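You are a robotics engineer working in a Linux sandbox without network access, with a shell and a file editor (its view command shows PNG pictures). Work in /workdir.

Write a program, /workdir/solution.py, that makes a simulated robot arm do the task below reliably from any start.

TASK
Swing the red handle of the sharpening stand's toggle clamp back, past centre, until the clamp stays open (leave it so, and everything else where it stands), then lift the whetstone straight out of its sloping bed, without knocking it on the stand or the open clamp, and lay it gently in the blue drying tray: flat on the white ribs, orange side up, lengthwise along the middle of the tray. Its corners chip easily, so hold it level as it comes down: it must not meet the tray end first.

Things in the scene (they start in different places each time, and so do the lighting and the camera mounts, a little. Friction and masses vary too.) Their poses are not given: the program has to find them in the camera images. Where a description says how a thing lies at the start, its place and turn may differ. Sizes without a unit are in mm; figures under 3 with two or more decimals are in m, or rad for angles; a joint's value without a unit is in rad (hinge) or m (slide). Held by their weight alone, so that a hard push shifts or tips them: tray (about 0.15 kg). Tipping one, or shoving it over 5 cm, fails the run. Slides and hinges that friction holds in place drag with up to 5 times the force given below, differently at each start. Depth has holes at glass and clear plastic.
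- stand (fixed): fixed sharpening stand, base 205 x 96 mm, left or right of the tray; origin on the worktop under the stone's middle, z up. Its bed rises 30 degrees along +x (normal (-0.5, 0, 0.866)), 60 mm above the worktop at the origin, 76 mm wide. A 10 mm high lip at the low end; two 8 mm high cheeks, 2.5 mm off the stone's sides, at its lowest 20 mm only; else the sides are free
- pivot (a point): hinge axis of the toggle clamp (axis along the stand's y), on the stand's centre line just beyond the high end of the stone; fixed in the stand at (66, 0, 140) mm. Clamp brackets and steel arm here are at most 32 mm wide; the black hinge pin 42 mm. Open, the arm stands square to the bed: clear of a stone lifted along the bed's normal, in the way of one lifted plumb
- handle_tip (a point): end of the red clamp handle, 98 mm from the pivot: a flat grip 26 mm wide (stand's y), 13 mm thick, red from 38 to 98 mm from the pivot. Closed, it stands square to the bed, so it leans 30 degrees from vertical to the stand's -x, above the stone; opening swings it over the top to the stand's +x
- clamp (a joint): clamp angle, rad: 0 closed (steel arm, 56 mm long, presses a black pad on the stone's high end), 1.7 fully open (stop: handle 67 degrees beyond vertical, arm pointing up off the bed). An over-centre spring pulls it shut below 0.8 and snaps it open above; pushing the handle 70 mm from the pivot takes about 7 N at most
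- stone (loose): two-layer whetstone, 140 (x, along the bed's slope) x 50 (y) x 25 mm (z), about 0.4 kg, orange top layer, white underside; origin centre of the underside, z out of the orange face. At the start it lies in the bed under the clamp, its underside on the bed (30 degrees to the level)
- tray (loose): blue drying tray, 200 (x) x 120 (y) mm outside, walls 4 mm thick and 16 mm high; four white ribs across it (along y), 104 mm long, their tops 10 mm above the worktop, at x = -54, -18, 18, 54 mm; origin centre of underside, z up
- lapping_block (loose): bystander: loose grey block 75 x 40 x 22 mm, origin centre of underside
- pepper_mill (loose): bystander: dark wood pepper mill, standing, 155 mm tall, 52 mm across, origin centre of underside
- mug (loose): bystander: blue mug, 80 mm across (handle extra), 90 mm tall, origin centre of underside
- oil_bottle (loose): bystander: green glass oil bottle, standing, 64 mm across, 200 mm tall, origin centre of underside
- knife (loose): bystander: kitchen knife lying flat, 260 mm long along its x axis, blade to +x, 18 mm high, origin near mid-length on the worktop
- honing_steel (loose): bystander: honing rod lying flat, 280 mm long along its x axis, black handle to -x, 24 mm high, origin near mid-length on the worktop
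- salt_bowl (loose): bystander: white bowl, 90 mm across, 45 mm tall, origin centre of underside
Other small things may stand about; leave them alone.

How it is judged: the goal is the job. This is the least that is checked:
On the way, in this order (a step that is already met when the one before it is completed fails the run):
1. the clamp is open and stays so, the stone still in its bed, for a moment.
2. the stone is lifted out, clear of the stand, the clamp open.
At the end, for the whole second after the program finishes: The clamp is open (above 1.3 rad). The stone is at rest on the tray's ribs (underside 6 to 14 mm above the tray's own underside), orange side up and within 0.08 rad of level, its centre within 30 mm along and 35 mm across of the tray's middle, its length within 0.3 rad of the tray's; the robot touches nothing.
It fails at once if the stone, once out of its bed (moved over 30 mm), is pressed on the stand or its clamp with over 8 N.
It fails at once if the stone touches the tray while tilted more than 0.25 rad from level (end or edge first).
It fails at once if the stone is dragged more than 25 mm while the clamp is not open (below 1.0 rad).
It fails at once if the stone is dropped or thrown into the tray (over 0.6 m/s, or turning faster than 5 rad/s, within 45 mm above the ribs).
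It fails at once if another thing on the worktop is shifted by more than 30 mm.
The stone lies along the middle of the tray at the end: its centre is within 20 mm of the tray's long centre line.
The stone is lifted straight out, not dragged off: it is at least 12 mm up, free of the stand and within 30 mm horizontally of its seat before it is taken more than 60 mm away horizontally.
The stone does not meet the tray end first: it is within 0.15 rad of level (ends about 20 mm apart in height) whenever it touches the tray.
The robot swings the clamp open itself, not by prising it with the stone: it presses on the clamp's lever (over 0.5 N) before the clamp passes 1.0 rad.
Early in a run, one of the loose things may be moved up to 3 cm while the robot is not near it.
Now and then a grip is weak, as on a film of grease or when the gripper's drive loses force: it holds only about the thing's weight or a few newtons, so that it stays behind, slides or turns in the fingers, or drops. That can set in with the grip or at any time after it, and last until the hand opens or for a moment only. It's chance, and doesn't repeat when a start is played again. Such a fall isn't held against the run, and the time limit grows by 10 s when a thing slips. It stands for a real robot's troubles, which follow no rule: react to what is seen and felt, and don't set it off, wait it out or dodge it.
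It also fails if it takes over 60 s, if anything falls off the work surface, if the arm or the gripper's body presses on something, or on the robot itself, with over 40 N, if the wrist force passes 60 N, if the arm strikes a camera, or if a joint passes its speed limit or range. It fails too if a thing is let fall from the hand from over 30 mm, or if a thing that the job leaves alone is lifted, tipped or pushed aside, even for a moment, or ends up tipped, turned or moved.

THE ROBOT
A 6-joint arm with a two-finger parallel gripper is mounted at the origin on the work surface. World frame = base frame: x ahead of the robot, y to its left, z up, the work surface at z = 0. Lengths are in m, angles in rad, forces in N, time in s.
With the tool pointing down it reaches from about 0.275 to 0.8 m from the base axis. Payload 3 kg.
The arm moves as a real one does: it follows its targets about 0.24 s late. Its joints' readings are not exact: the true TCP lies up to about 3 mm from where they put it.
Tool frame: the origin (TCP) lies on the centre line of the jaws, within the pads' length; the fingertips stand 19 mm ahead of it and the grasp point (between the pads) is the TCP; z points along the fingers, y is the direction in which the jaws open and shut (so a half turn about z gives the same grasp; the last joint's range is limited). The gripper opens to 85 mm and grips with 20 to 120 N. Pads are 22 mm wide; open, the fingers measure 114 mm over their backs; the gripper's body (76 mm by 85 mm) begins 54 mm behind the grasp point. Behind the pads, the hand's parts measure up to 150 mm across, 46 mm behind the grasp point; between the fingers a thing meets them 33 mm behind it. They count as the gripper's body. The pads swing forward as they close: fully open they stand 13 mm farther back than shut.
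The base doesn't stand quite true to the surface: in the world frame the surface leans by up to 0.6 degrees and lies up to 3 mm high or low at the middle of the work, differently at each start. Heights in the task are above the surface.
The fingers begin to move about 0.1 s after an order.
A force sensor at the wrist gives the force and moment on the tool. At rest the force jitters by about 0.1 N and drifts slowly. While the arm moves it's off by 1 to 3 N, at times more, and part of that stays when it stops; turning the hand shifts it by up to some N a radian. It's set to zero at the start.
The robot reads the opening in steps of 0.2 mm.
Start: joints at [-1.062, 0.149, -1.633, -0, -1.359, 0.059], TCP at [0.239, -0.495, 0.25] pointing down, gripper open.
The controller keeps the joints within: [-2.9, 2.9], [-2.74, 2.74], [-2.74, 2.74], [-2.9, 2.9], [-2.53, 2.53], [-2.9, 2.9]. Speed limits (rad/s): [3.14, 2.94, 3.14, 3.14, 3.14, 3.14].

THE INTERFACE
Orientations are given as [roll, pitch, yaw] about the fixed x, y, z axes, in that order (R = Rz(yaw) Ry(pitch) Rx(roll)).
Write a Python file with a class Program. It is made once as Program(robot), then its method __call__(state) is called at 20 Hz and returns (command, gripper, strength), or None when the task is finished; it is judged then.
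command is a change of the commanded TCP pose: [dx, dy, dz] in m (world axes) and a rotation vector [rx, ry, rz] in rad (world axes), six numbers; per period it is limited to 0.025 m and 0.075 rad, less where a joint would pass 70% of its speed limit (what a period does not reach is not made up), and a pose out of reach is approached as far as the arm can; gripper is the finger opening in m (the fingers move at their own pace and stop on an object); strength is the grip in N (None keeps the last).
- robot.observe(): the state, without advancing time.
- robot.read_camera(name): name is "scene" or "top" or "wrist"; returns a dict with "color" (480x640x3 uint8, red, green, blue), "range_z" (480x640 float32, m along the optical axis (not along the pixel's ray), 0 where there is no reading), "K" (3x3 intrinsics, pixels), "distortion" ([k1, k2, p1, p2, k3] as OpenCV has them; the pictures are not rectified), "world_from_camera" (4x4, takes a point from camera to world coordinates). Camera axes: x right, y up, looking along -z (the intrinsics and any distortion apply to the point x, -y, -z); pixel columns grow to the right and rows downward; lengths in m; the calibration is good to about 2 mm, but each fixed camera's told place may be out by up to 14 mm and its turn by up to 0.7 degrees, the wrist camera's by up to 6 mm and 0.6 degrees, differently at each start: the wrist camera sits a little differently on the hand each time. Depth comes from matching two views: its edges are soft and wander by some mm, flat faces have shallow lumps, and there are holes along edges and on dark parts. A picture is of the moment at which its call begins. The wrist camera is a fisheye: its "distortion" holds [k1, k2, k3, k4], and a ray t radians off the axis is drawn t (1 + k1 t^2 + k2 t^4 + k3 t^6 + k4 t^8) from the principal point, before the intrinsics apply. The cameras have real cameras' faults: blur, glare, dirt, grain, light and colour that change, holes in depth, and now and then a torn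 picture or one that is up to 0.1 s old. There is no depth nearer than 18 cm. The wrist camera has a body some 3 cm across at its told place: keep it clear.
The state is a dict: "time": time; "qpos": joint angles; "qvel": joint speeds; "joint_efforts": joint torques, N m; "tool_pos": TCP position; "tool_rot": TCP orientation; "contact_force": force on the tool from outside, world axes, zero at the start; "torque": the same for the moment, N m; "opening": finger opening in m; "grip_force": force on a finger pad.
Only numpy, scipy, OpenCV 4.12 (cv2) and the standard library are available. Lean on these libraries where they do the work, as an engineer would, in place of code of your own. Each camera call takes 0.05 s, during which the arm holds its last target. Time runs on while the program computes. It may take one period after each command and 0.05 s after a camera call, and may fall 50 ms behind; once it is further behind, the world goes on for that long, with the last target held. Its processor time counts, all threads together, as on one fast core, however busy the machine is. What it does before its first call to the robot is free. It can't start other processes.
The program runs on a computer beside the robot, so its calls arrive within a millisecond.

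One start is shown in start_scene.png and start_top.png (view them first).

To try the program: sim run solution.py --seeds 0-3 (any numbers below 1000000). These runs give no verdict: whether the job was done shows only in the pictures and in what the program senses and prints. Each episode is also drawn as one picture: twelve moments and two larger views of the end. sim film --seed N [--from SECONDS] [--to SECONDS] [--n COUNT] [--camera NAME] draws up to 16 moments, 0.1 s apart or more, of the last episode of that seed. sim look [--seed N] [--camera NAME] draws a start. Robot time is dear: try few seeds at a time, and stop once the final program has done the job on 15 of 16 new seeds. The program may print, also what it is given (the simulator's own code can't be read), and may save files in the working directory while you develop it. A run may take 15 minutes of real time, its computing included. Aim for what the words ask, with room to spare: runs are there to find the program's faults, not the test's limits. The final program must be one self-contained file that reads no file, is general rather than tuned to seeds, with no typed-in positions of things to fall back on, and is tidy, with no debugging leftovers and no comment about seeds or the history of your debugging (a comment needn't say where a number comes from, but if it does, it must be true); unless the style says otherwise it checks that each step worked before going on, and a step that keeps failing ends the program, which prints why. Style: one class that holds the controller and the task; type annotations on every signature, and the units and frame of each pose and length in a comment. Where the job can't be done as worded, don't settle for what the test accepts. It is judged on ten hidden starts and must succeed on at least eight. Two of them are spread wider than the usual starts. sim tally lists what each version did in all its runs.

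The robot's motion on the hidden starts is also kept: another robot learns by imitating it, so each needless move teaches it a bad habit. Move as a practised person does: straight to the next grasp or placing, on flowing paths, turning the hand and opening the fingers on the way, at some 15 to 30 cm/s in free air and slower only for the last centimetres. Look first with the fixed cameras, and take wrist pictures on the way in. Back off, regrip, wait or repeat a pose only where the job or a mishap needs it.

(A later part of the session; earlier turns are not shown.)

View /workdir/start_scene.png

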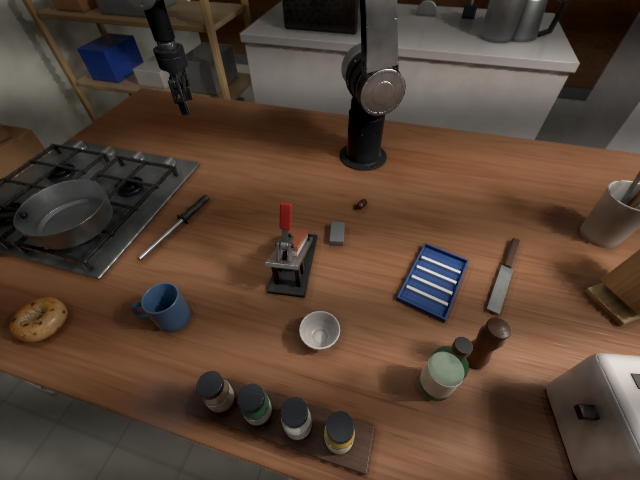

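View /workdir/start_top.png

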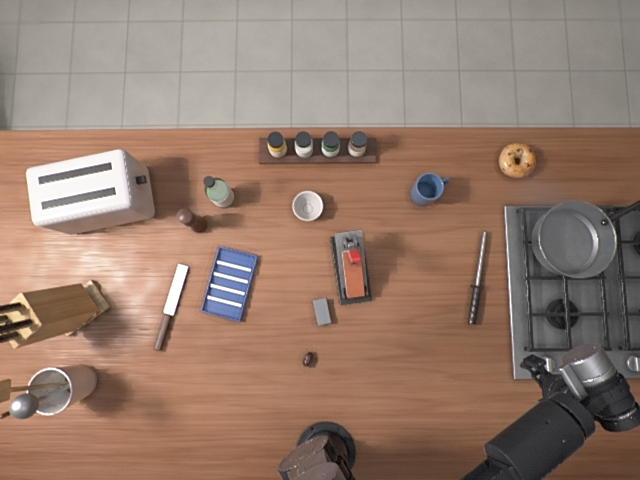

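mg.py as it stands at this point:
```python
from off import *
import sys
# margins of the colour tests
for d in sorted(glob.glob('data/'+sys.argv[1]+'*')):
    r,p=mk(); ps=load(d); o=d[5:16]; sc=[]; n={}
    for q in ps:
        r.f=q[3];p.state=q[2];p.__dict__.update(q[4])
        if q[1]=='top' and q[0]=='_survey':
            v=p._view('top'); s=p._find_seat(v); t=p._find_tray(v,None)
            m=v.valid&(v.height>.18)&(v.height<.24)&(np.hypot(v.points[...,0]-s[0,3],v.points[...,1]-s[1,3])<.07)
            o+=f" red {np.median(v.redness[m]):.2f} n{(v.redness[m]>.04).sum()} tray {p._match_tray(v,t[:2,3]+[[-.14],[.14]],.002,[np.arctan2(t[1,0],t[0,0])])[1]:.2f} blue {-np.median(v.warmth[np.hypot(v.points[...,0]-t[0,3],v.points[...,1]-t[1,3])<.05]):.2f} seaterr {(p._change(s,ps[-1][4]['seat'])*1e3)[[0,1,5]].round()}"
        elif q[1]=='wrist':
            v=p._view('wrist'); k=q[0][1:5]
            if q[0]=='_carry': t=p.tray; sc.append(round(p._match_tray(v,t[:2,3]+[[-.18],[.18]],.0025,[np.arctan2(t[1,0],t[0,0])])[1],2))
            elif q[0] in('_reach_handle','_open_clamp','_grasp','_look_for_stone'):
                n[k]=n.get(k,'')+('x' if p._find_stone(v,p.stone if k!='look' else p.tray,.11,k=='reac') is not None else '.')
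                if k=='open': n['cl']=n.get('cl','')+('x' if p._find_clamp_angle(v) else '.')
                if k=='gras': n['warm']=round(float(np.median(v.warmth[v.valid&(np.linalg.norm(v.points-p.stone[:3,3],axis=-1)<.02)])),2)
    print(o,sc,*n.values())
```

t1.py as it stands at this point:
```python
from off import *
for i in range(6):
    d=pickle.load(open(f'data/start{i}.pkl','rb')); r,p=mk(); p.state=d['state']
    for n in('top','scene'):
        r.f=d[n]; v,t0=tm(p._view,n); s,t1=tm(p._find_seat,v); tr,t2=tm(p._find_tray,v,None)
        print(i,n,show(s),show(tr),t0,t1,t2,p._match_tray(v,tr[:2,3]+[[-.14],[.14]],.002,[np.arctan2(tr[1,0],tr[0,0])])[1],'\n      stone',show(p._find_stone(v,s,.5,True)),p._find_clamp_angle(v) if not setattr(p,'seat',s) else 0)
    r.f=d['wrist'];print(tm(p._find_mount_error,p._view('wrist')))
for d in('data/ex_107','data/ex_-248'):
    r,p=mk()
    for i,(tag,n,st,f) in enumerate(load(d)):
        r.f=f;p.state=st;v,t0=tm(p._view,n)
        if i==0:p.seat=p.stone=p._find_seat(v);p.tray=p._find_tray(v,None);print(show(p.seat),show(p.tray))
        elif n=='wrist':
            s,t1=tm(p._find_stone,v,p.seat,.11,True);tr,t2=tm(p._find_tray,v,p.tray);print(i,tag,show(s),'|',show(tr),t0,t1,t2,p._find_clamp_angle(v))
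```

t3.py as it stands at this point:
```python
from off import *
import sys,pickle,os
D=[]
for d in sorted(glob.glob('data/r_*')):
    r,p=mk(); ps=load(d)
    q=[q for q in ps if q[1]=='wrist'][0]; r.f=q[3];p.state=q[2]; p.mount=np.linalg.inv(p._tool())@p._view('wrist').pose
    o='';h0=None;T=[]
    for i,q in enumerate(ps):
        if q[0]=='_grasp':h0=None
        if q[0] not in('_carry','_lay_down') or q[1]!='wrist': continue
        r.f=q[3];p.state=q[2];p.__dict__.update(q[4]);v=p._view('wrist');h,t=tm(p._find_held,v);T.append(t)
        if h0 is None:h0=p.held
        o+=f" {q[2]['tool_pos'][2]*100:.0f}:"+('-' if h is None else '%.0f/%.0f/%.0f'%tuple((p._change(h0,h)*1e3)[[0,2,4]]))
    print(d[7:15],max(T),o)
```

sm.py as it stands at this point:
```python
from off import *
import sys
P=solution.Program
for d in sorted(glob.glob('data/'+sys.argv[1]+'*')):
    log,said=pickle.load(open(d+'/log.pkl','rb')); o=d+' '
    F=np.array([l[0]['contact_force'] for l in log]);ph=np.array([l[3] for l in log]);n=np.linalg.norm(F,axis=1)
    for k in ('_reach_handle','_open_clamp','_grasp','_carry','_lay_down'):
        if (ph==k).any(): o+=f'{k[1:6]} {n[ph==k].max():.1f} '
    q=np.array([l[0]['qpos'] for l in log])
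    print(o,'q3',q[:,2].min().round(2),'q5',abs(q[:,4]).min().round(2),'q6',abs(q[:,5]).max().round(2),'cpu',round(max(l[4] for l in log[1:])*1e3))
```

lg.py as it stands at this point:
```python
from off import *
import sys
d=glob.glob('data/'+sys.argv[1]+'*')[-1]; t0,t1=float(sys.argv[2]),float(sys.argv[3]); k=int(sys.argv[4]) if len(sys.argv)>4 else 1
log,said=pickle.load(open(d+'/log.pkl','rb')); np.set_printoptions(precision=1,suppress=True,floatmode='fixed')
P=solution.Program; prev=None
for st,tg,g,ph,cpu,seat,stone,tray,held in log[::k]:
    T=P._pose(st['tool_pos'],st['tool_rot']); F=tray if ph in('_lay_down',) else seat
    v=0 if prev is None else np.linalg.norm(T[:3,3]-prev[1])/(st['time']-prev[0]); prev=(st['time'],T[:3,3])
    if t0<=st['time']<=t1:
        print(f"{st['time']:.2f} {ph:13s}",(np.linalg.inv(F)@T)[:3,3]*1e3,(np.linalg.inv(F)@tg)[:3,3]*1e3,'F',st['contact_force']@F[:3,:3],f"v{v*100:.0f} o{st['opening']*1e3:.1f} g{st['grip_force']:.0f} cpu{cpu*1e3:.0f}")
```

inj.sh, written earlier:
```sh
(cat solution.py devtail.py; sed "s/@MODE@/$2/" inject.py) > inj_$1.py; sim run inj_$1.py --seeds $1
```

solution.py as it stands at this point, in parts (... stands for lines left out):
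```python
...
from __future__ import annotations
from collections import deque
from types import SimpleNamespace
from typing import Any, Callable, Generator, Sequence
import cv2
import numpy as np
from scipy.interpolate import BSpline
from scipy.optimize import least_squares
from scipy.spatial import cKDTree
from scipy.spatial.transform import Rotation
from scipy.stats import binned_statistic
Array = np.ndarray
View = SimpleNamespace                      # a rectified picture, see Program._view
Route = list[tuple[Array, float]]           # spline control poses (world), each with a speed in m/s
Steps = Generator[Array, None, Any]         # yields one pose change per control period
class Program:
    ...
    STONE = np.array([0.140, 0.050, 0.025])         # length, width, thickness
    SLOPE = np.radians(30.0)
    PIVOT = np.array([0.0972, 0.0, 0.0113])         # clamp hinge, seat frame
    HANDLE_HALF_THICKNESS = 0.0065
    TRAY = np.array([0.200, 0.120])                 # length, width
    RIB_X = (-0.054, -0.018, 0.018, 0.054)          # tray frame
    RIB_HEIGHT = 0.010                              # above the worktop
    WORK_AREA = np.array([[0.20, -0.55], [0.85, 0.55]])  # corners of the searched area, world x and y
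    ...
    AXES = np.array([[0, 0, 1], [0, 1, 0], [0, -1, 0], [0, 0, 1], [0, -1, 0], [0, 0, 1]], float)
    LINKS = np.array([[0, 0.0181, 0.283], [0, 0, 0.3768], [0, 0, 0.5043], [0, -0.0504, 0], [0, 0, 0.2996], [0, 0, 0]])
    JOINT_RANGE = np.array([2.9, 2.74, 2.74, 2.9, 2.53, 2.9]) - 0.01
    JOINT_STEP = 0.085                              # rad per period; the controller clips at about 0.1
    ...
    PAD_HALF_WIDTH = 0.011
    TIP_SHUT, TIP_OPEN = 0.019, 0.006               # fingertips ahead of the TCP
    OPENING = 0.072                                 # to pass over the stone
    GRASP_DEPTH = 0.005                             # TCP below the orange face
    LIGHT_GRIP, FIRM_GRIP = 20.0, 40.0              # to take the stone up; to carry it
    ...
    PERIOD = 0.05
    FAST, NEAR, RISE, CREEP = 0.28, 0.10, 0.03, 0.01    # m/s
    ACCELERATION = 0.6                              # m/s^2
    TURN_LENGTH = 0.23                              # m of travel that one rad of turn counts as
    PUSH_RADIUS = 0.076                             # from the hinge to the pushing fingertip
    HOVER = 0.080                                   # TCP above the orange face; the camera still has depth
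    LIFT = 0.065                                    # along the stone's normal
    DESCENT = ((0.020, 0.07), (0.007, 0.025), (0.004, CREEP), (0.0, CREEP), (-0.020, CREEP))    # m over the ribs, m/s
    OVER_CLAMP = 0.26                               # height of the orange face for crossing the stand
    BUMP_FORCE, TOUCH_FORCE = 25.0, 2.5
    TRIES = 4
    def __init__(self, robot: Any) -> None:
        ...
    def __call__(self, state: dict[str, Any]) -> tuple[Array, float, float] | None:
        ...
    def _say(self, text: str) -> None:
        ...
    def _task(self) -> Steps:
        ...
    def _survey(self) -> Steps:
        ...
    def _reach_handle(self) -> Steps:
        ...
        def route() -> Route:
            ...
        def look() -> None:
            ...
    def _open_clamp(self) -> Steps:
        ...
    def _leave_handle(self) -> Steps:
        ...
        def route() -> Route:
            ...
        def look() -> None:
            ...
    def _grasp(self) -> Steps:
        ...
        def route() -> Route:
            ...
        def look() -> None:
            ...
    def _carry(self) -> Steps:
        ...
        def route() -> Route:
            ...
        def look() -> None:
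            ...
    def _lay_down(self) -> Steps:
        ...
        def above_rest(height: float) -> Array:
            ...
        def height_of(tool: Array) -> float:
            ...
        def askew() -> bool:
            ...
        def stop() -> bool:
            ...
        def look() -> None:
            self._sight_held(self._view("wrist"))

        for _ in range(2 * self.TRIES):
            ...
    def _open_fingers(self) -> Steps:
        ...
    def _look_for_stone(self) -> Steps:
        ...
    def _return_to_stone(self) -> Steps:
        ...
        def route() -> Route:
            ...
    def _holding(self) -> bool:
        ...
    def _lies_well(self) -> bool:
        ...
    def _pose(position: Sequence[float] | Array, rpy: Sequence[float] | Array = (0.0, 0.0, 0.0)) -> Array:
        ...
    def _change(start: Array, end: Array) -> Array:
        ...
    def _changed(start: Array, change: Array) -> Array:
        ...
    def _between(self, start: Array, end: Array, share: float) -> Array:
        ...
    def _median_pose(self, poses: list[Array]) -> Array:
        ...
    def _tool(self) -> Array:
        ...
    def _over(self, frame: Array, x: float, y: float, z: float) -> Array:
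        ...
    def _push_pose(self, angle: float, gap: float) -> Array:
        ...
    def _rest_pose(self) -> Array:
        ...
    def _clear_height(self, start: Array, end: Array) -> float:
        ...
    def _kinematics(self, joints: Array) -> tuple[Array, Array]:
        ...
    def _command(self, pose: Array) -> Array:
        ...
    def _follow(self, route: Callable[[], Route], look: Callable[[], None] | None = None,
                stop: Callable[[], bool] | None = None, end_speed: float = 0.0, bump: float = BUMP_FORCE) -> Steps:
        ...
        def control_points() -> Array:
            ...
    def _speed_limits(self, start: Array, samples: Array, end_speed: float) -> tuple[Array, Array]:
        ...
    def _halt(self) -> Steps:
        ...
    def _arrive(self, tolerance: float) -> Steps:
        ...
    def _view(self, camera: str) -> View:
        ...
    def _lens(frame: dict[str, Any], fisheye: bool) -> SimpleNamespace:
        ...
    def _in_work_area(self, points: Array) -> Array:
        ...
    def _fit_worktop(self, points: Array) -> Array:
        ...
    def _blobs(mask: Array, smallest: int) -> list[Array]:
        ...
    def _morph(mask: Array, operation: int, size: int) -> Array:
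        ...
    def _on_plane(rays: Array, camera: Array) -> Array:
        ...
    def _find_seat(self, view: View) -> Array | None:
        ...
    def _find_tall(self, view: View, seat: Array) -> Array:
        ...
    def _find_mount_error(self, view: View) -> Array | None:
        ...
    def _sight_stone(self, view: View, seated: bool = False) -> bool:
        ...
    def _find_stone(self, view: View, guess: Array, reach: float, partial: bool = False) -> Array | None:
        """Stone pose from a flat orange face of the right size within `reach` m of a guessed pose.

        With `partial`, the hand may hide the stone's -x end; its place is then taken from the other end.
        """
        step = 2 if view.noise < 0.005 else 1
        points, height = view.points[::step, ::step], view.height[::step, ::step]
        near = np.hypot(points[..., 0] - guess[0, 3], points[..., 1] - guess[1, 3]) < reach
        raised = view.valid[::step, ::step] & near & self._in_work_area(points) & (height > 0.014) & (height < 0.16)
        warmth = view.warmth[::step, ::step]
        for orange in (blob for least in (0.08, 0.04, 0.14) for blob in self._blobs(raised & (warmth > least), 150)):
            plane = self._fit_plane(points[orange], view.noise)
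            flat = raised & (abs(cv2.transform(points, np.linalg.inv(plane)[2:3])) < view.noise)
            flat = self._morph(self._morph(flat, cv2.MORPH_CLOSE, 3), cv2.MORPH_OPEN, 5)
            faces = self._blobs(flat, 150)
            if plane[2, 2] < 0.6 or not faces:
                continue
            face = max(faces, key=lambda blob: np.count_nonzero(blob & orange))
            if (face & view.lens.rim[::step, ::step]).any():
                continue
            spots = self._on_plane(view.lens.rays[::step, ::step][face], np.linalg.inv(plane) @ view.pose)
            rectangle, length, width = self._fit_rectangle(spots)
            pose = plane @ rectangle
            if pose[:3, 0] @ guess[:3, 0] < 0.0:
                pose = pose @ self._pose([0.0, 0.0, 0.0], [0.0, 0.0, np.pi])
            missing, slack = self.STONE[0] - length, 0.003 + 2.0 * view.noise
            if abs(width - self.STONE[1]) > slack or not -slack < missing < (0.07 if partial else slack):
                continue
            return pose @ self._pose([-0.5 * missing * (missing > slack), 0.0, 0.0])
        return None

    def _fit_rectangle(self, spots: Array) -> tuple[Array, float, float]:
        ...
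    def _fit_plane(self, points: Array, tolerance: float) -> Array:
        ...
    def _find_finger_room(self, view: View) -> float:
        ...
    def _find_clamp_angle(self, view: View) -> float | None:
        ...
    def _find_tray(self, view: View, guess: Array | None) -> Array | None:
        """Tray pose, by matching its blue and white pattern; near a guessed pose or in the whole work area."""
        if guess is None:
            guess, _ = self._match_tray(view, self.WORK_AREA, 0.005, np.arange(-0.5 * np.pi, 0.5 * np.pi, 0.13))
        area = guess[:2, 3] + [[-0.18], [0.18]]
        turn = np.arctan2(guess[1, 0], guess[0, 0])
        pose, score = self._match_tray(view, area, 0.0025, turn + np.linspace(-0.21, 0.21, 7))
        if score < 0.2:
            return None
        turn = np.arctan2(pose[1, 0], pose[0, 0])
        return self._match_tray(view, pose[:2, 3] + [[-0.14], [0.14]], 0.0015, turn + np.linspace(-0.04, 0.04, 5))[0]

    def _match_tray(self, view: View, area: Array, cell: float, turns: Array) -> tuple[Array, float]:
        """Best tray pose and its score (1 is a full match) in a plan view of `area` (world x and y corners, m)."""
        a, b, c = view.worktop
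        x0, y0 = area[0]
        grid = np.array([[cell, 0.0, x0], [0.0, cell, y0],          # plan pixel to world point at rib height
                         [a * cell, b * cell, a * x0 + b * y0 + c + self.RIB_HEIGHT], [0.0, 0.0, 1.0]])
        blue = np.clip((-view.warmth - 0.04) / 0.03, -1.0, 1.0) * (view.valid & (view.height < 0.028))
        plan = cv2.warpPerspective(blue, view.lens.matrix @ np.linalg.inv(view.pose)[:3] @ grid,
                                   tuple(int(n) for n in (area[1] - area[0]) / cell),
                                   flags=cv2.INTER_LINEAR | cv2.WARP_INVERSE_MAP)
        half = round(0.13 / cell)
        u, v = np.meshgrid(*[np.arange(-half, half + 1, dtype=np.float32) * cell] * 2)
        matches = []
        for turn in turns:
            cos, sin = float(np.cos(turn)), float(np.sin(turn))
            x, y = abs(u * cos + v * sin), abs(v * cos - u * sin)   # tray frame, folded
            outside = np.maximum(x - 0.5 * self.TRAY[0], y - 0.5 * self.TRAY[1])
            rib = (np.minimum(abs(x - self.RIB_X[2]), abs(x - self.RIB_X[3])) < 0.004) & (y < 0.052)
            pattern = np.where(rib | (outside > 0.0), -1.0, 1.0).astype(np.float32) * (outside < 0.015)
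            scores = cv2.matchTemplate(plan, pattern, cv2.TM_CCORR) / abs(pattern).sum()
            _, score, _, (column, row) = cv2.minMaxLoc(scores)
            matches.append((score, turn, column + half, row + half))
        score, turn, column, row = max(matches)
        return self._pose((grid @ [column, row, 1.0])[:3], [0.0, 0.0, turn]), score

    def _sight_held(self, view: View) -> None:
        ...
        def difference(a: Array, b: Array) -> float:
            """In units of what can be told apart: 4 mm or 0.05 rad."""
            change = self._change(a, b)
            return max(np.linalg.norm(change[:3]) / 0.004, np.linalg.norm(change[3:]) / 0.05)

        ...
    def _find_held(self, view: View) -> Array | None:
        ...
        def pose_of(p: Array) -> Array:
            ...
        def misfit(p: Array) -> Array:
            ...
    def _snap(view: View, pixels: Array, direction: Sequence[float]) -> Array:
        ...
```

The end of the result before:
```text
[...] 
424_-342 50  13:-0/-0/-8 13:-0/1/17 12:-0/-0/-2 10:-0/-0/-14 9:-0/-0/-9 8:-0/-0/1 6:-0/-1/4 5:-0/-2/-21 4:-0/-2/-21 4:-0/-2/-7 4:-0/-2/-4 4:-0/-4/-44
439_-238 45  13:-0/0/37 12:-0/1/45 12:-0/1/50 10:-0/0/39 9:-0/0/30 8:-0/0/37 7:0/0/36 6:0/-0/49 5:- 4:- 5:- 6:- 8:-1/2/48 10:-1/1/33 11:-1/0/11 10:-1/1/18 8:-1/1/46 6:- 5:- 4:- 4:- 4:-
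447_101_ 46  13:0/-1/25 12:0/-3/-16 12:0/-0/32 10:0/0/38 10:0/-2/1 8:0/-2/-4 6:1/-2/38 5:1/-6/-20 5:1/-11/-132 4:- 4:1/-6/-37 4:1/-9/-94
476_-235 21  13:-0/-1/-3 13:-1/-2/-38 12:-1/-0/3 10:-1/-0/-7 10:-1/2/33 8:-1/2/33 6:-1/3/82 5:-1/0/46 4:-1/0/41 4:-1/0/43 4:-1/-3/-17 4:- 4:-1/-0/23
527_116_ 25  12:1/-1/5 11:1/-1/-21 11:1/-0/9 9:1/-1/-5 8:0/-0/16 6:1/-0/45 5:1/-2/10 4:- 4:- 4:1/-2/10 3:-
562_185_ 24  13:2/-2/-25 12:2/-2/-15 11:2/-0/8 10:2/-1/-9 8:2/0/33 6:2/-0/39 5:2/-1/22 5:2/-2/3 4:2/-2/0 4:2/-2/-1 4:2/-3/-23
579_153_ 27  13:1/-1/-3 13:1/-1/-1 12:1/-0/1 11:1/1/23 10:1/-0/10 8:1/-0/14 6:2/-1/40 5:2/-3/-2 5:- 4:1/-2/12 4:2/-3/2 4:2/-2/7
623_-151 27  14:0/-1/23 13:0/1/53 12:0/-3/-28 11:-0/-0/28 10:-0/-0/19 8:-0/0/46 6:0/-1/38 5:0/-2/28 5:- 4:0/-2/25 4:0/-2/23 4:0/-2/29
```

```bash
cd /workdir; python3 - <<'E'
s=open('solution.py').read()
def rep(a,b):
    global s
    assert s.count(a)==1,a
    s=s.replace(a,b)
rep("4 mm or 0.05 rad","4 mm or 0.065 rad"); rep("change[3:]) / 0.05)","change[3:]) / 0.065)")
rep("""            self._sight_held(self._view("wrist"))

        for _""","""            if height_of(self._tool()) > 0.008:
                self._sight_held(self._view("wrist"))

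        for _""")
rep("(-view.warmth - 0.04) / 0.03","(-view.warmth - 0.02) / 0.035")
rep("""        for orange in (blob for least in (0.08, 0.04, 0.14) for blob in self._blobs(raised & (warmth > least), 150)):
""","""        limits = (0.08, 0.04, 0.14, 0.015)      # how warm the orange looks depends on light and exposure
        for orange in (blob for least in limits for blob in self._blobs(raised & (warmth > least), 150)):
""")
rep("if score < 0.2:","if score < 0.18:")
open('solution.py','w').write(s)
E
OMP_NUM_THREADS=1 python3 mg.py r_;  OMP_NUM_THREADS=1 python3 t1.py | grep -E "^[0-9] (top|scene)" | cut -c50-
mkdir -p data/old; mv data/r_* data/old; sed -i 's/-.003/-.003/' inject.py; sh inj.sh 24 "('askew',0.02,0.25)" & sh inj.sh 12 "('drop',-0.0)"; wait; OMP_NUM_THREADS=1 python3 t3.py; python3 sm.py r_
```

```text
r_424_-342_ red 0.30 n116 tray 0.81 blue 0.16 seaterr [ -0.   3. -41.] [0.62, 0.68, 0.56, 0.41] ....xxxxxx ..xx xxxx xx 0.21 x
r_439_-238_ red 0.32 n116 tray 0.82 blue 0.11 seaterr [ 10. -21.  -7.] [0.1, 0.13, 0.2, 0.32, 0.01, 0.03, 0.11, 0.2, 0.19, 0.25] ....xxxxx ...x xxxx xxxxx 0.03 xx
r_447_101_1 red 0.30 n108 tray 0.83 blue 0.12 seaterr [11.  5. -6.] [0.7, 0.69, 0.52, 0.35] ...xxxx ..xx xxxx xx 0.26 x
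r_476_-235_ red 0.30 n91 tray 0.74 blue 0.05 seaterr [  5.   1. -33.] [0.77, 0.73, 0.54, 0.39] ...xxxxx ..xx xxxx xx 0.21 x
r_527_116_1 red 0.29 n100 tray 0.75 blue 0.21 seaterr [17. -4.  7.] [0.77, 0.68, 0.47] ...xxxx ..xx xxxx xx 0.2 x
r_562_185_1 red 0.23 n95 tray 0.84 blue 0.13 seaterr [-0. 11. 17.] [0.81, 0.73, 0.49] ...xxxx ..xx xxxx xx 0.15 x
r_579_153_1 red 0.26 n104 tray 0.82 blue 0.17 seaterr [-14. -13.  52.] [0.82, 0.85, 0.65, 0.42] ...xxxx ..xx xxxx xx 0.27 x
r_623_-151_ red 0.25 n76 tray 0.83 blue 0.13 seaterr [ -7.   3. -48.] [0.52, 0.49, 0.37, 0.31] ...xxxx ...x xxxx xx 0.19 x
4] [541.  146.   14.3] [ 0.     0.    -0.271] 32 12 31 0.8343730568885803 
022] [542.  157.    2.7] [ 0.     0.    -0.271] 20 13 31 0.8260282278060913 
 ] [549.5 177.    5.5] [ 0.     0.    -0.061] 20 10 30 0.8151516914367676 
2  ] [567.  157.    2.7] [ 0.     0.    -0.061] 15 13 31 0.8280924558639526 
[ 514.5 -250.5   14.4] [ 0.     0.    -0.351] 18 10 31 0.8334975242614746 
] [ 499.5 -240.5   -2.9] [ 0.     0.    -0.351] 21 9 28 0.8064952492713928 
[422.  -89.   19.4] [0.    0.    0.169] 21 10 30 0.8352077007293701 
] [407.  -91.5  21.3] [0.    0.    0.169] 17 9 29 0.793236494064331 
[ 544.5 -315.5    4.7] [ 0.     0.    -0.271] 16 9 28 0.8336588740348816 
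] [ 552.  -318.    22.9] [ 0.     0.    -0.251] 16 10 35 0.7681120038032532 
3] [517.  158.    5.3] [ 0.     0.    -0.381] 15 9 31 0.7745178937911987 
213] [519.5 152.   15.1] [ 0.     0.    -0.351] 17 9 30 0.8377958536148071 
seed 24: ran (13.55 s)
  peaks (forces smoothed over 0.04 s; joint_speed as a share of its limit): {'wrist_N': 12.56, 'joint_speed': 0.52}
  printed:
      5.2 s  the clamp is open (1.71 rad)
    true held [-0.02  -0.002 -0.003  0.004 -0.252 -0.004]
      9.4 s  the stone has moved in the fingers: 22 mm, 0.37 rad
      9.9 s  the stone has moved in the fingers: 3 mm, 0.07 rad
     12.2 s  stone in the tray frame: -1 mm along, 1 mm across, -0 mm up, tilt 0.025 rad, turn 0.029 rad
     12.2 s  done: the stone lies in the tray
    data/r_440_-238_16398 mount [-2.2  4.1 -2.1]
seed 24 drawn, picture: /workdir/pics/film_33_24.png
1 run
seed 12: ran (17.1 s)
  peaks (forces smoothed over 0.04 s; joint_speed as a share of its limit): {'wrist_N': 15.16, 'joint_speed': 0.34}
  printed:
      5.0 s  the clamp is open (1.73 rad)
      7.1 s  the stone slipped out of the fingers
      7.8 s  stone in the tray frame: 139 mm along, -433 mm across, 54 mm up, tilt 0.536 rad, turn 0.053 rad
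     12.8 s  the stone has moved in the fingers: 7 mm, 0.04 rad
     15.8 s  stone in the tray frame: 0 mm along, 4 mm across, -0 mm up, tilt 0.010 rad, turn 0.010 rad
     15.8 s  done: the stone lies in the tray
    data/r_519_-208_16418 mount [ 0.5 -0.2  3.1]
seed 12 drawn, picture: /workdir/pics/film_32_12.png
1 run
440_-238 24  13:-21/-6/-248 12:-19/-11/-366 11:-21/-6/-289 10:-20/-8/-293 8:-20/-6/-271 6:-20/-8/-292 5:-
519_-208 20  13:-1/6/26 12:-1/5/30 12:-1/6/38 10:-1/7/39 9:-1/5/9 8:-1/6/9 6:-1/6/17 5:-1/6/16
data/r_440_-238_16398 reach 2.4 open_ 12.7 grasp 1.4 carry 5.6 lay_d 4.5  q3 -2.56 q5 0.5 q6 1.69 cpu 87
data/r_519_-208_16418 reach 2.3 open_ 12.3 grasp 6.6 carry 16.3 lay_d 7.2  q3 -2.28 q5 0.37 q6 0.82 cpu 112
```

```bash
cd /workdir; python3 lg.py r_519 6.3 11.3
```

```text
6.30 _grasp        [-1.9  0.4 -4.3] [-1.5  0.9 -2.7] F [-0.2 -0.2  0.2] v1 o72.0 g0 cpu1
6.35 _grasp        [-1.6  0.5 -4.6] [-1.5  0.9 -1.2] F [ 0.1 -0.3 -0.1] v1 o72.0 g0 cpu0
6.40 _grasp        [-1.4  0.6 -4.6] [-1.5  0.9  0.3] F [ 0.4 -0.3 -0.0] v0 o72.0 g0 cpu1
6.45 _grasp        [-1.5  0.7 -4.6] [-1.5  0.9  1.8] F [ 0.3 -0.2  0.0] v0 o72.0 g0 cpu0
6.50 _grasp        [-1.5  0.7 -4.6] [-1.5  0.9  3.3] F [ 0.0 -0.2 -0.1] v0 o66.2 g0 cpu0
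6.55 _grasp        [-1.3  0.7 -4.5] [-1.5  0.9  4.8] F [-0.7 -0.2 -0.3] v0 o59.1 g0 cpu0
6.60 _grasp        [-0.3  0.6 -3.5] [-1.5  0.9  6.3] F [-2.0 -5.3  3.3] v3 o51.5 g4 cpu1
6.65 _carry        [ 0.5  0.8 -1.9] [-1.3  0.9  8.9] F [-1.8 -2.5 -2.8] v4 o49.4 g24 cpu3
6.70 _carry        [1.4 1.1 0.1] [-1.1  0.9 11.7] F [-1.3 -0.3 -2.6] v4 o48.8 g51 cpu0
6.75 _carry        [1.9 1.3 2.1] [-0.8  0.9 14.9] F [-0.8  0.4 -2.6] v4 o48.8 g51 cpu1
6.80 _carry        [2.1 1.5 4.1] [-0.6  0.9 18.4] F [-0.1  0.5  0.0] v4 o52.7 g0 cpu0
6.85 _carry        [2.0 1.7 6.3] [-0.3  0.9 22.3] F [ 0.2  0.3 -0.1] v4 o53.1 g0 cpu1
6.90 _carry        [1.6 1.8 8.7] [-0.1  0.8 26.6] F [-0.0  0.6  0.1] v5 o53.1 g0 cpu0
6.95 _carry        [ 1.2  1.9 11.3] [ 0.2  0.8 31.3] F [ 0.3  0.7 -0.4] v5 o53.1 g0 cpu0
7.00 _carry        [ 0.9  2.1 14.3] [ 0.4  0.8 36.4] F [ 0.1  0.4 -0.1] v6 o53.1 g0 cpu0
7.05 _carry        [ 0.9  2.3 17.6] [ 0.5  0.8 42.1] F [ 0.1  0.2 -1.2] v7 o47.1 g0 cpu0
7.10 _look_for_stone [ 0.9  2.5 21.2] [ 0.5  0.8 43.6] F [ 0.3  0.3 -0.3] v7 o39.8 g0 cpu1
7.15 _look_for_stone [ 0.9  2.8 25.3] [ 0.5  0.8 46.6] F [-0.5 -0.6  0.1] v8 o32.2 g0 cpu2
7.20 _look_for_stone [ 1.1  3.1 29.7] [ 0.5  0.8 51.0] F [-0.1 -0.5  0.9] v9 o24.7 g0 cpu1
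7.25 _look_for_stone [ 1.4  3.4 34.1] [ 0.4  0.8 57.0] F [-0.0 -0.7  0.8] v9 o30.7 g0 cpu0
7.30 _look_for_stone [ 1.7  3.4 38.1] [ 0.4  0.8 64.5] F [ 0.2 -0.7  0.4] v8 o38.0 g0 cpu0
7.35 _look_for_stone [ 1.8  3.0 41.8] [ 0.3  0.8 73.5] F [ 0.8 -0.2  0.0] v8 o45.5 g0 cpu0
7.40 _look_for_stone [ 1.5  2.6 45.8] [ 0.3  0.8 82.5] F [ 0.9 -0.2  0.1] v8 o52.9 g0 cpu2
7.45 _look_for_stone [ 1.1  2.1 50.4] [ 0.4  0.8 89.8] F [ 0.8 -0.5 -0.2] v9 o60.2 g0 cpu0
7.50 _look_for_stone [ 0.7  1.9 56.0] [ 0.4  0.8 95.6] F [ 0.7  0.0 -0.5] v11 o67.4 g0 cpu0
7.55 _look_for_stone [ 0.5  1.8 62.6] [ 0.4  0.8 99.9] F [ 0.9  0.1 -1.1] v13 o71.8 g0 cpu0
7.60 _look_for_stone [ 0.6  1.7 69.8] [  0.4   0.8 102.7] F [ 1.3 -0.3  0.8] v15 o72.0 g0 cpu0
7.65 _look_for_stone [ 0.9  1.7 77.2] [  0.4   0.8 104.0] F [ 0.2 -0.2  0.7] v15 o72.0 g0 cpu0
7.70 _look_for_stone [ 1.3  1.6 84.0] [  0.4   0.8 104.5] F [0.8 0.1 0.4] v14 o72.0 g0 cpu0
7.75 _look_for_stone [ 1.7  1.6 90.0] [  0.4   0.8 104.6] F [0.3 0.0 0.7] v12 o72.0 g0 cpu0
7.80 _return_to_stone [ 1.9  1.6 94.9] [  1.2   1.6 103.6] F [0.2 0.5 0.8] v10 o72.0 g0 cpu95
7.95 _return_to_stone [  1.7   1.1 102.4] [  1.3   2.4 101.6] F [ 0.2 -0.1  0.3] v5 o72.0 g0 cpu0
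8.00 _return_to_stone [  1.4   1.0 103.2] [-0.0  2.9 98.1] F [ 0.0 -0.2  0.1] v2 o72.0 g0 cpu0
8.05 _return_to_stone [  1.2   1.0 103.5] [-1.4  3.0 95.7] F [ 0.1 -0.2  0.3] v1 o72.0 g0 cpu0
8.10 _return_to_stone [  1.0   0.9 103.5] [-1.9  3.0 94.9] F [ 0.2 -0.2  0.2] v0 o72.0 g0 cpu31
8.20 _return_to_stone [  0.7   0.8 103.2] [-2.2  3.0 94.3] F [ 0.3  0.0 -0.1] v0 o72.0 g0 cpu1
8.25 _grasp        [  0.1   0.7 102.2] [-2.2  3.0 92.8] F [ 0.4  0.2 -0.1] v2 o72.0 g0 cpu112
8.40 _grasp        [-0.2  0.2 98.1] [-2.2  3.0 89.8] F [ 0.3 -0.2  0.2] v3 o72.0 g0 cpu0
8.45 _grasp        [-1.1  0.2 97.0] [-2.2  3.0 85.3] F [0.1 0.2 0.1] v3 o72.0 g0 cpu1
8.50 _grasp        [-1.7  0.1 96.0] [-2.3  3.0 79.3] F [0.1 0.1 0.2] v2 o72.0 g0 cpu0
8.55 _grasp        [-1.8  0.3 94.8] [-2.3  3.1 71.9] F [ 0.1 -0.1  0.6] v2 o72.0 g0 cpu55
8.65 _grasp        [-2.7  1.0 89.8] [-2.2  3.1 64.7] F [ 0.3 -0.4  0.1] v5 o72.0 g0 cpu0
8.70 _grasp        [-3.7  1.4 86.2] [-2.2  3.1 57.6] F [ 0.3 -0.2  0.4] v8 o72.0 g0 cpu2
8.75 _grasp        [-5.1  1.6 82.2] [-2.2  3.1 50.7] F [0.3 0.8 0.2] v9 o72.0 g0 cpu1
8.80 _grasp        [-6.4  1.8 77.4] [-2.1  3.1 44.1] F [-0.1 -0.0  0.3] v10 o72.0 g0 cpu1
8.85 _grasp        [-6.5  1.9 72.1] [-2.1  3.2 37.8] F [-0.1  0.1 -0.0] v11 o72.0 g0 cpu1
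8.90 _grasp        [-6.0  2.1 66.4] [-2.1  3.2 31.8] F [ 0.2 -0.7  0.7] v11 o72.0 g0 cpu0
8.95 _grasp        [-5.8  2.2 60.3] [-2.1  3.2 26.1] F [ 0.3 -1.3  0.0] v12 o72.0 g0 cpu2
9.00 _grasp        [-5.8  2.3 54.0] [-2.1  3.2 20.9] F [ 0.4 -0.3 -0.0] v13 o72.0 g0 cpu1
9.05 _grasp        [-5.9  2.3 47.7] [-2.0  3.2 16.0] F [1.1 0.4 0.2] v13 o72.0 g0 cpu0
9.10 _grasp        [-6.1  2.4 41.5] [-2.0  3.2 11.4] F [ 0.6 -0.3 -0.2] v12 o72.0 g0 cpu1
9.15 _grasp        [-6.2  2.4 35.5] [-2.0  3.2  7.3] F [-0.2 -0.5 -1.2] v12 o72.0 g0 cpu2
9.20 _grasp        [-6.3  2.5 29.8] [-2.0  3.2  3.6] F [ 0.1 -0.7 -0.0] v11 o72.0 g0 cpu1
9.25 _grasp        [-6.4  2.5 24.3] [-2.0  3.2  0.2] F [ 0.0 -0.3 -0.2] v11 o72.0 g0 cpu0
9.30 _grasp        [-6.5  2.5 19.2] [-2.0  3.2 -2.8] F [-0.1  0.2 -0.5] v10 o72.0 g0 cpu0
9.35 _grasp        [-6.4  2.6 14.5] [-2.0  3.2 -4.9] F [-0.4 -0.1 -0.1] v9 o72.0 g0 cpu1
9.40 _grasp        [-5.9  2.7 10.3] [-2.0  3.2 -5.4] F [-0.3 -0.1  0.1] v9 o72.0 g0 cpu0
9.45 _grasp        [-5.0  2.8  6.6] [-2.0  3.3 -5.7] F [ 0.1 -0.1 -0.1] v8 o72.0 g0 cpu0
9.50 _grasp        [-4.2  2.8  3.3] [-2.0  3.3 -5.7] F [0.5 0.4 0.4] v7 o72.0 g0 cpu0
9.55 _grasp        [-3.6  2.9  0.5] [-2.0  3.3 -5.7] F [ 0.5 -0.4 -0.2] v6 o72.0 g0 cpu0
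9.60 _grasp        [-3.2  2.9 -1.5] [-2.0  3.3 -5.7] F [ 0.4  0.1 -0.1] v4 o72.0 g0 cpu0
9.65 _grasp        [-3.0  3.0 -2.9] [-2.0  3.2 -4.2] F [0.0 0.2 0.1] v3 o72.0 g0 cpu2
9.70 _grasp        [-2.7  3.0 -3.8] [-2.0  3.2 -2.7] F [ 0.2 -0.2 -0.2] v2 o72.0 g0 cpu0
9.75 _grasp        [-2.4  3.0 -4.3] [-2.0  3.2 -1.2] F [ 0.2 -0.0 -0.0] v1 o72.0 g0 cpu0
9.80 _grasp        [-2.2  3.0 -4.4] [-2.0  3.2  0.3] F [ 0.1 -0.2  0.2] v1 o72.0 g0 cpu0
9.85 _grasp        [-2.2  3.0 -4.4] [-2.0  3.2  1.8] F [ 0.1 -0.2  0.3] v0 o72.0 g0 cpu1
9.90 _grasp        [-2.2  3.0 -4.4] [-2.0  3.2  3.3] F [ 0.1 -0.2  0.2] v0 o66.2 g0 cpu0
9.95 _grasp        [-2.1  3.0 -4.3] [-2.0  3.2  4.8] F [-0.3 -0.2  0.0] v0 o59.1 g0 cpu1
10.00 _grasp        [-1.2  3.0 -3.5] [-2.0  3.2  6.3] F [-1.0 -3.5  2.6] v3 o51.5 g3 cpu0
10.05 _carry        [-0.0  3.0 -1.9] [-1.8  3.2  8.9] F [ -2.6 -10.2  -4.9] v4 o49.4 g26 cpu5
10.10 _carry        [ 1.0  3.1 -0.0] [-1.6  3.2 11.8] F [ -3.3 -13.1  -4.9] v4 o49.0 g51 cpu3
10.15 _carry        [2.1 3.2 1.8] [-1.3  3.1 15.0] F [ -2.8 -13.8  -4.3] v4 o49.0 g51 cpu3
10.20 _carry        [2.7 3.4 3.5] [-1.1  3.1 18.5] F [ -2.3 -15.2  -5.4] v4 o49.0 g51 cpu4
10.25 _carry        [3.1 3.6 5.5] [-0.8  3.0 22.4] F [-0.4 -9.5 -3.5] v4 o49.0 g50 cpu3
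10.30 _carry        [3.4 3.9 7.8] [-0.6  3.0 26.6] F [ 0.2 -9.3 -3.3] v5 o49.0 g48 cpu0
10.35 _carry        [ 3.7  4.2 10.4] [-0.4  3.0 31.3] F [-1.3 -7.7 -6.0] v5 o48.8 g43 cpu0
10.40 _carry        [ 3.5  4.5 13.2] [-0.1  2.9 36.5] F [-2.3  0.4 -2.9] v6 o48.8 g43 cpu0
10.45 _carry        [ 3.0  5.0 16.4] [-0.0  2.9 42.1] F [-2.1  1.0 -3.7] v6 o48.8 g43 cpu0
10.50 _carry        [ 2.4  5.2 20.0] [ 0.0  2.9 48.2] F [-2.1  0.0 -3.4] v7 o48.8 g43 cpu3
10.55 _carry        [ 1.9  5.3 24.2] [ 0.1  3.8 54.1] F [-1.5 -0.5 -3.2] v8 o48.8 g43 cpu2
10.60 _carry        [ 1.6  5.5 28.9] [ 0.1  5.5 58.1] F [-2.0 -0.3 -3.3] v9 o48.8 g43 cpu4
10.65 _carry        [ 1.5  5.8 34.1] [ 0.1  8.3 60.9] F [-2.4 -0.2 -3.2] v10 o48.8 g43 cpu4
10.70 _carry        [ 1.6  6.1 39.5] [ 0.1 12.0 62.6] F [-1.8 -0.3 -3.0] v11 o48.8 g43 cpu4
10.75 _carry        [ 1.9  6.2 44.9] [ 0.1 17.1 63.1] F [-1.6 -1.0 -3.2] v11 o48.8 g43 cpu3
10.80 _carry        [ 2.1  6.1 49.9] [ 0.1 23.7 63.1] F [-1.2 -0.3 -3.2] v10 o48.8 g43 cpu2
10.85 _carry        [ 2.2  6.0 54.3] [ 0.1 31.8 63.1] F [-1.8 -0.8 -3.0] v9 o48.8 g43 cpu2
10.90 _carry        [ 2.0  7.3 57.6] [ 0.1 41.4 63.1] F [-2.2 -0.7 -2.6] v7 o48.8 g43 cpu2
10.95 _carry        [ 1.9 10.2 59.9] [ 0.1 52.5 63.2] F [-1.9 -0.3 -2.5] v7 o48.8 g43 cpu4
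11.00 _carry        [ 1.8 14.6 61.4] [ 0.1 65.1 63.2] F [-1.0 -0.6 -2.7] v9 o48.8 g43 cpu0
11.05 _carry        [ 1.7 20.3 62.4] [-0.2 77.1 63.2] F [-1.1 -1.2 -3.5] v12 o48.8 g43 cpu3
11.10 _carry        [ 1.5 27.4 62.9] [-1.7 90.5 63.4] F [-1.6 -1.3 -3.2] v14 o48.8 g43 cpu0
11.15 _carry        [ 1.1 35.9 63.3] [ -3.8 104.3  63.6] F [-1.9 -0.9 -4.1] v17 o48.8 g43 cpu2
11.20 _carry        [ 0.8 45.5 63.5] [ -6.3 118.1  63.8] F [-1.5 -1.8 -4.1] v19 o48.8 g43 cpu3
11.25 _carry        [ 0.7 56.2 63.6] [ -9.1 131.8  64.1] F [-2.3 -0.6 -2.9] v21 o48.8 g43 cpu3
11.30 _carry        [ 0.6 68.0 63.8] [-12.0 145.5  64.3] F [-2.7  0.1 -4.2] v23 o48.8 g43 cpu3
```

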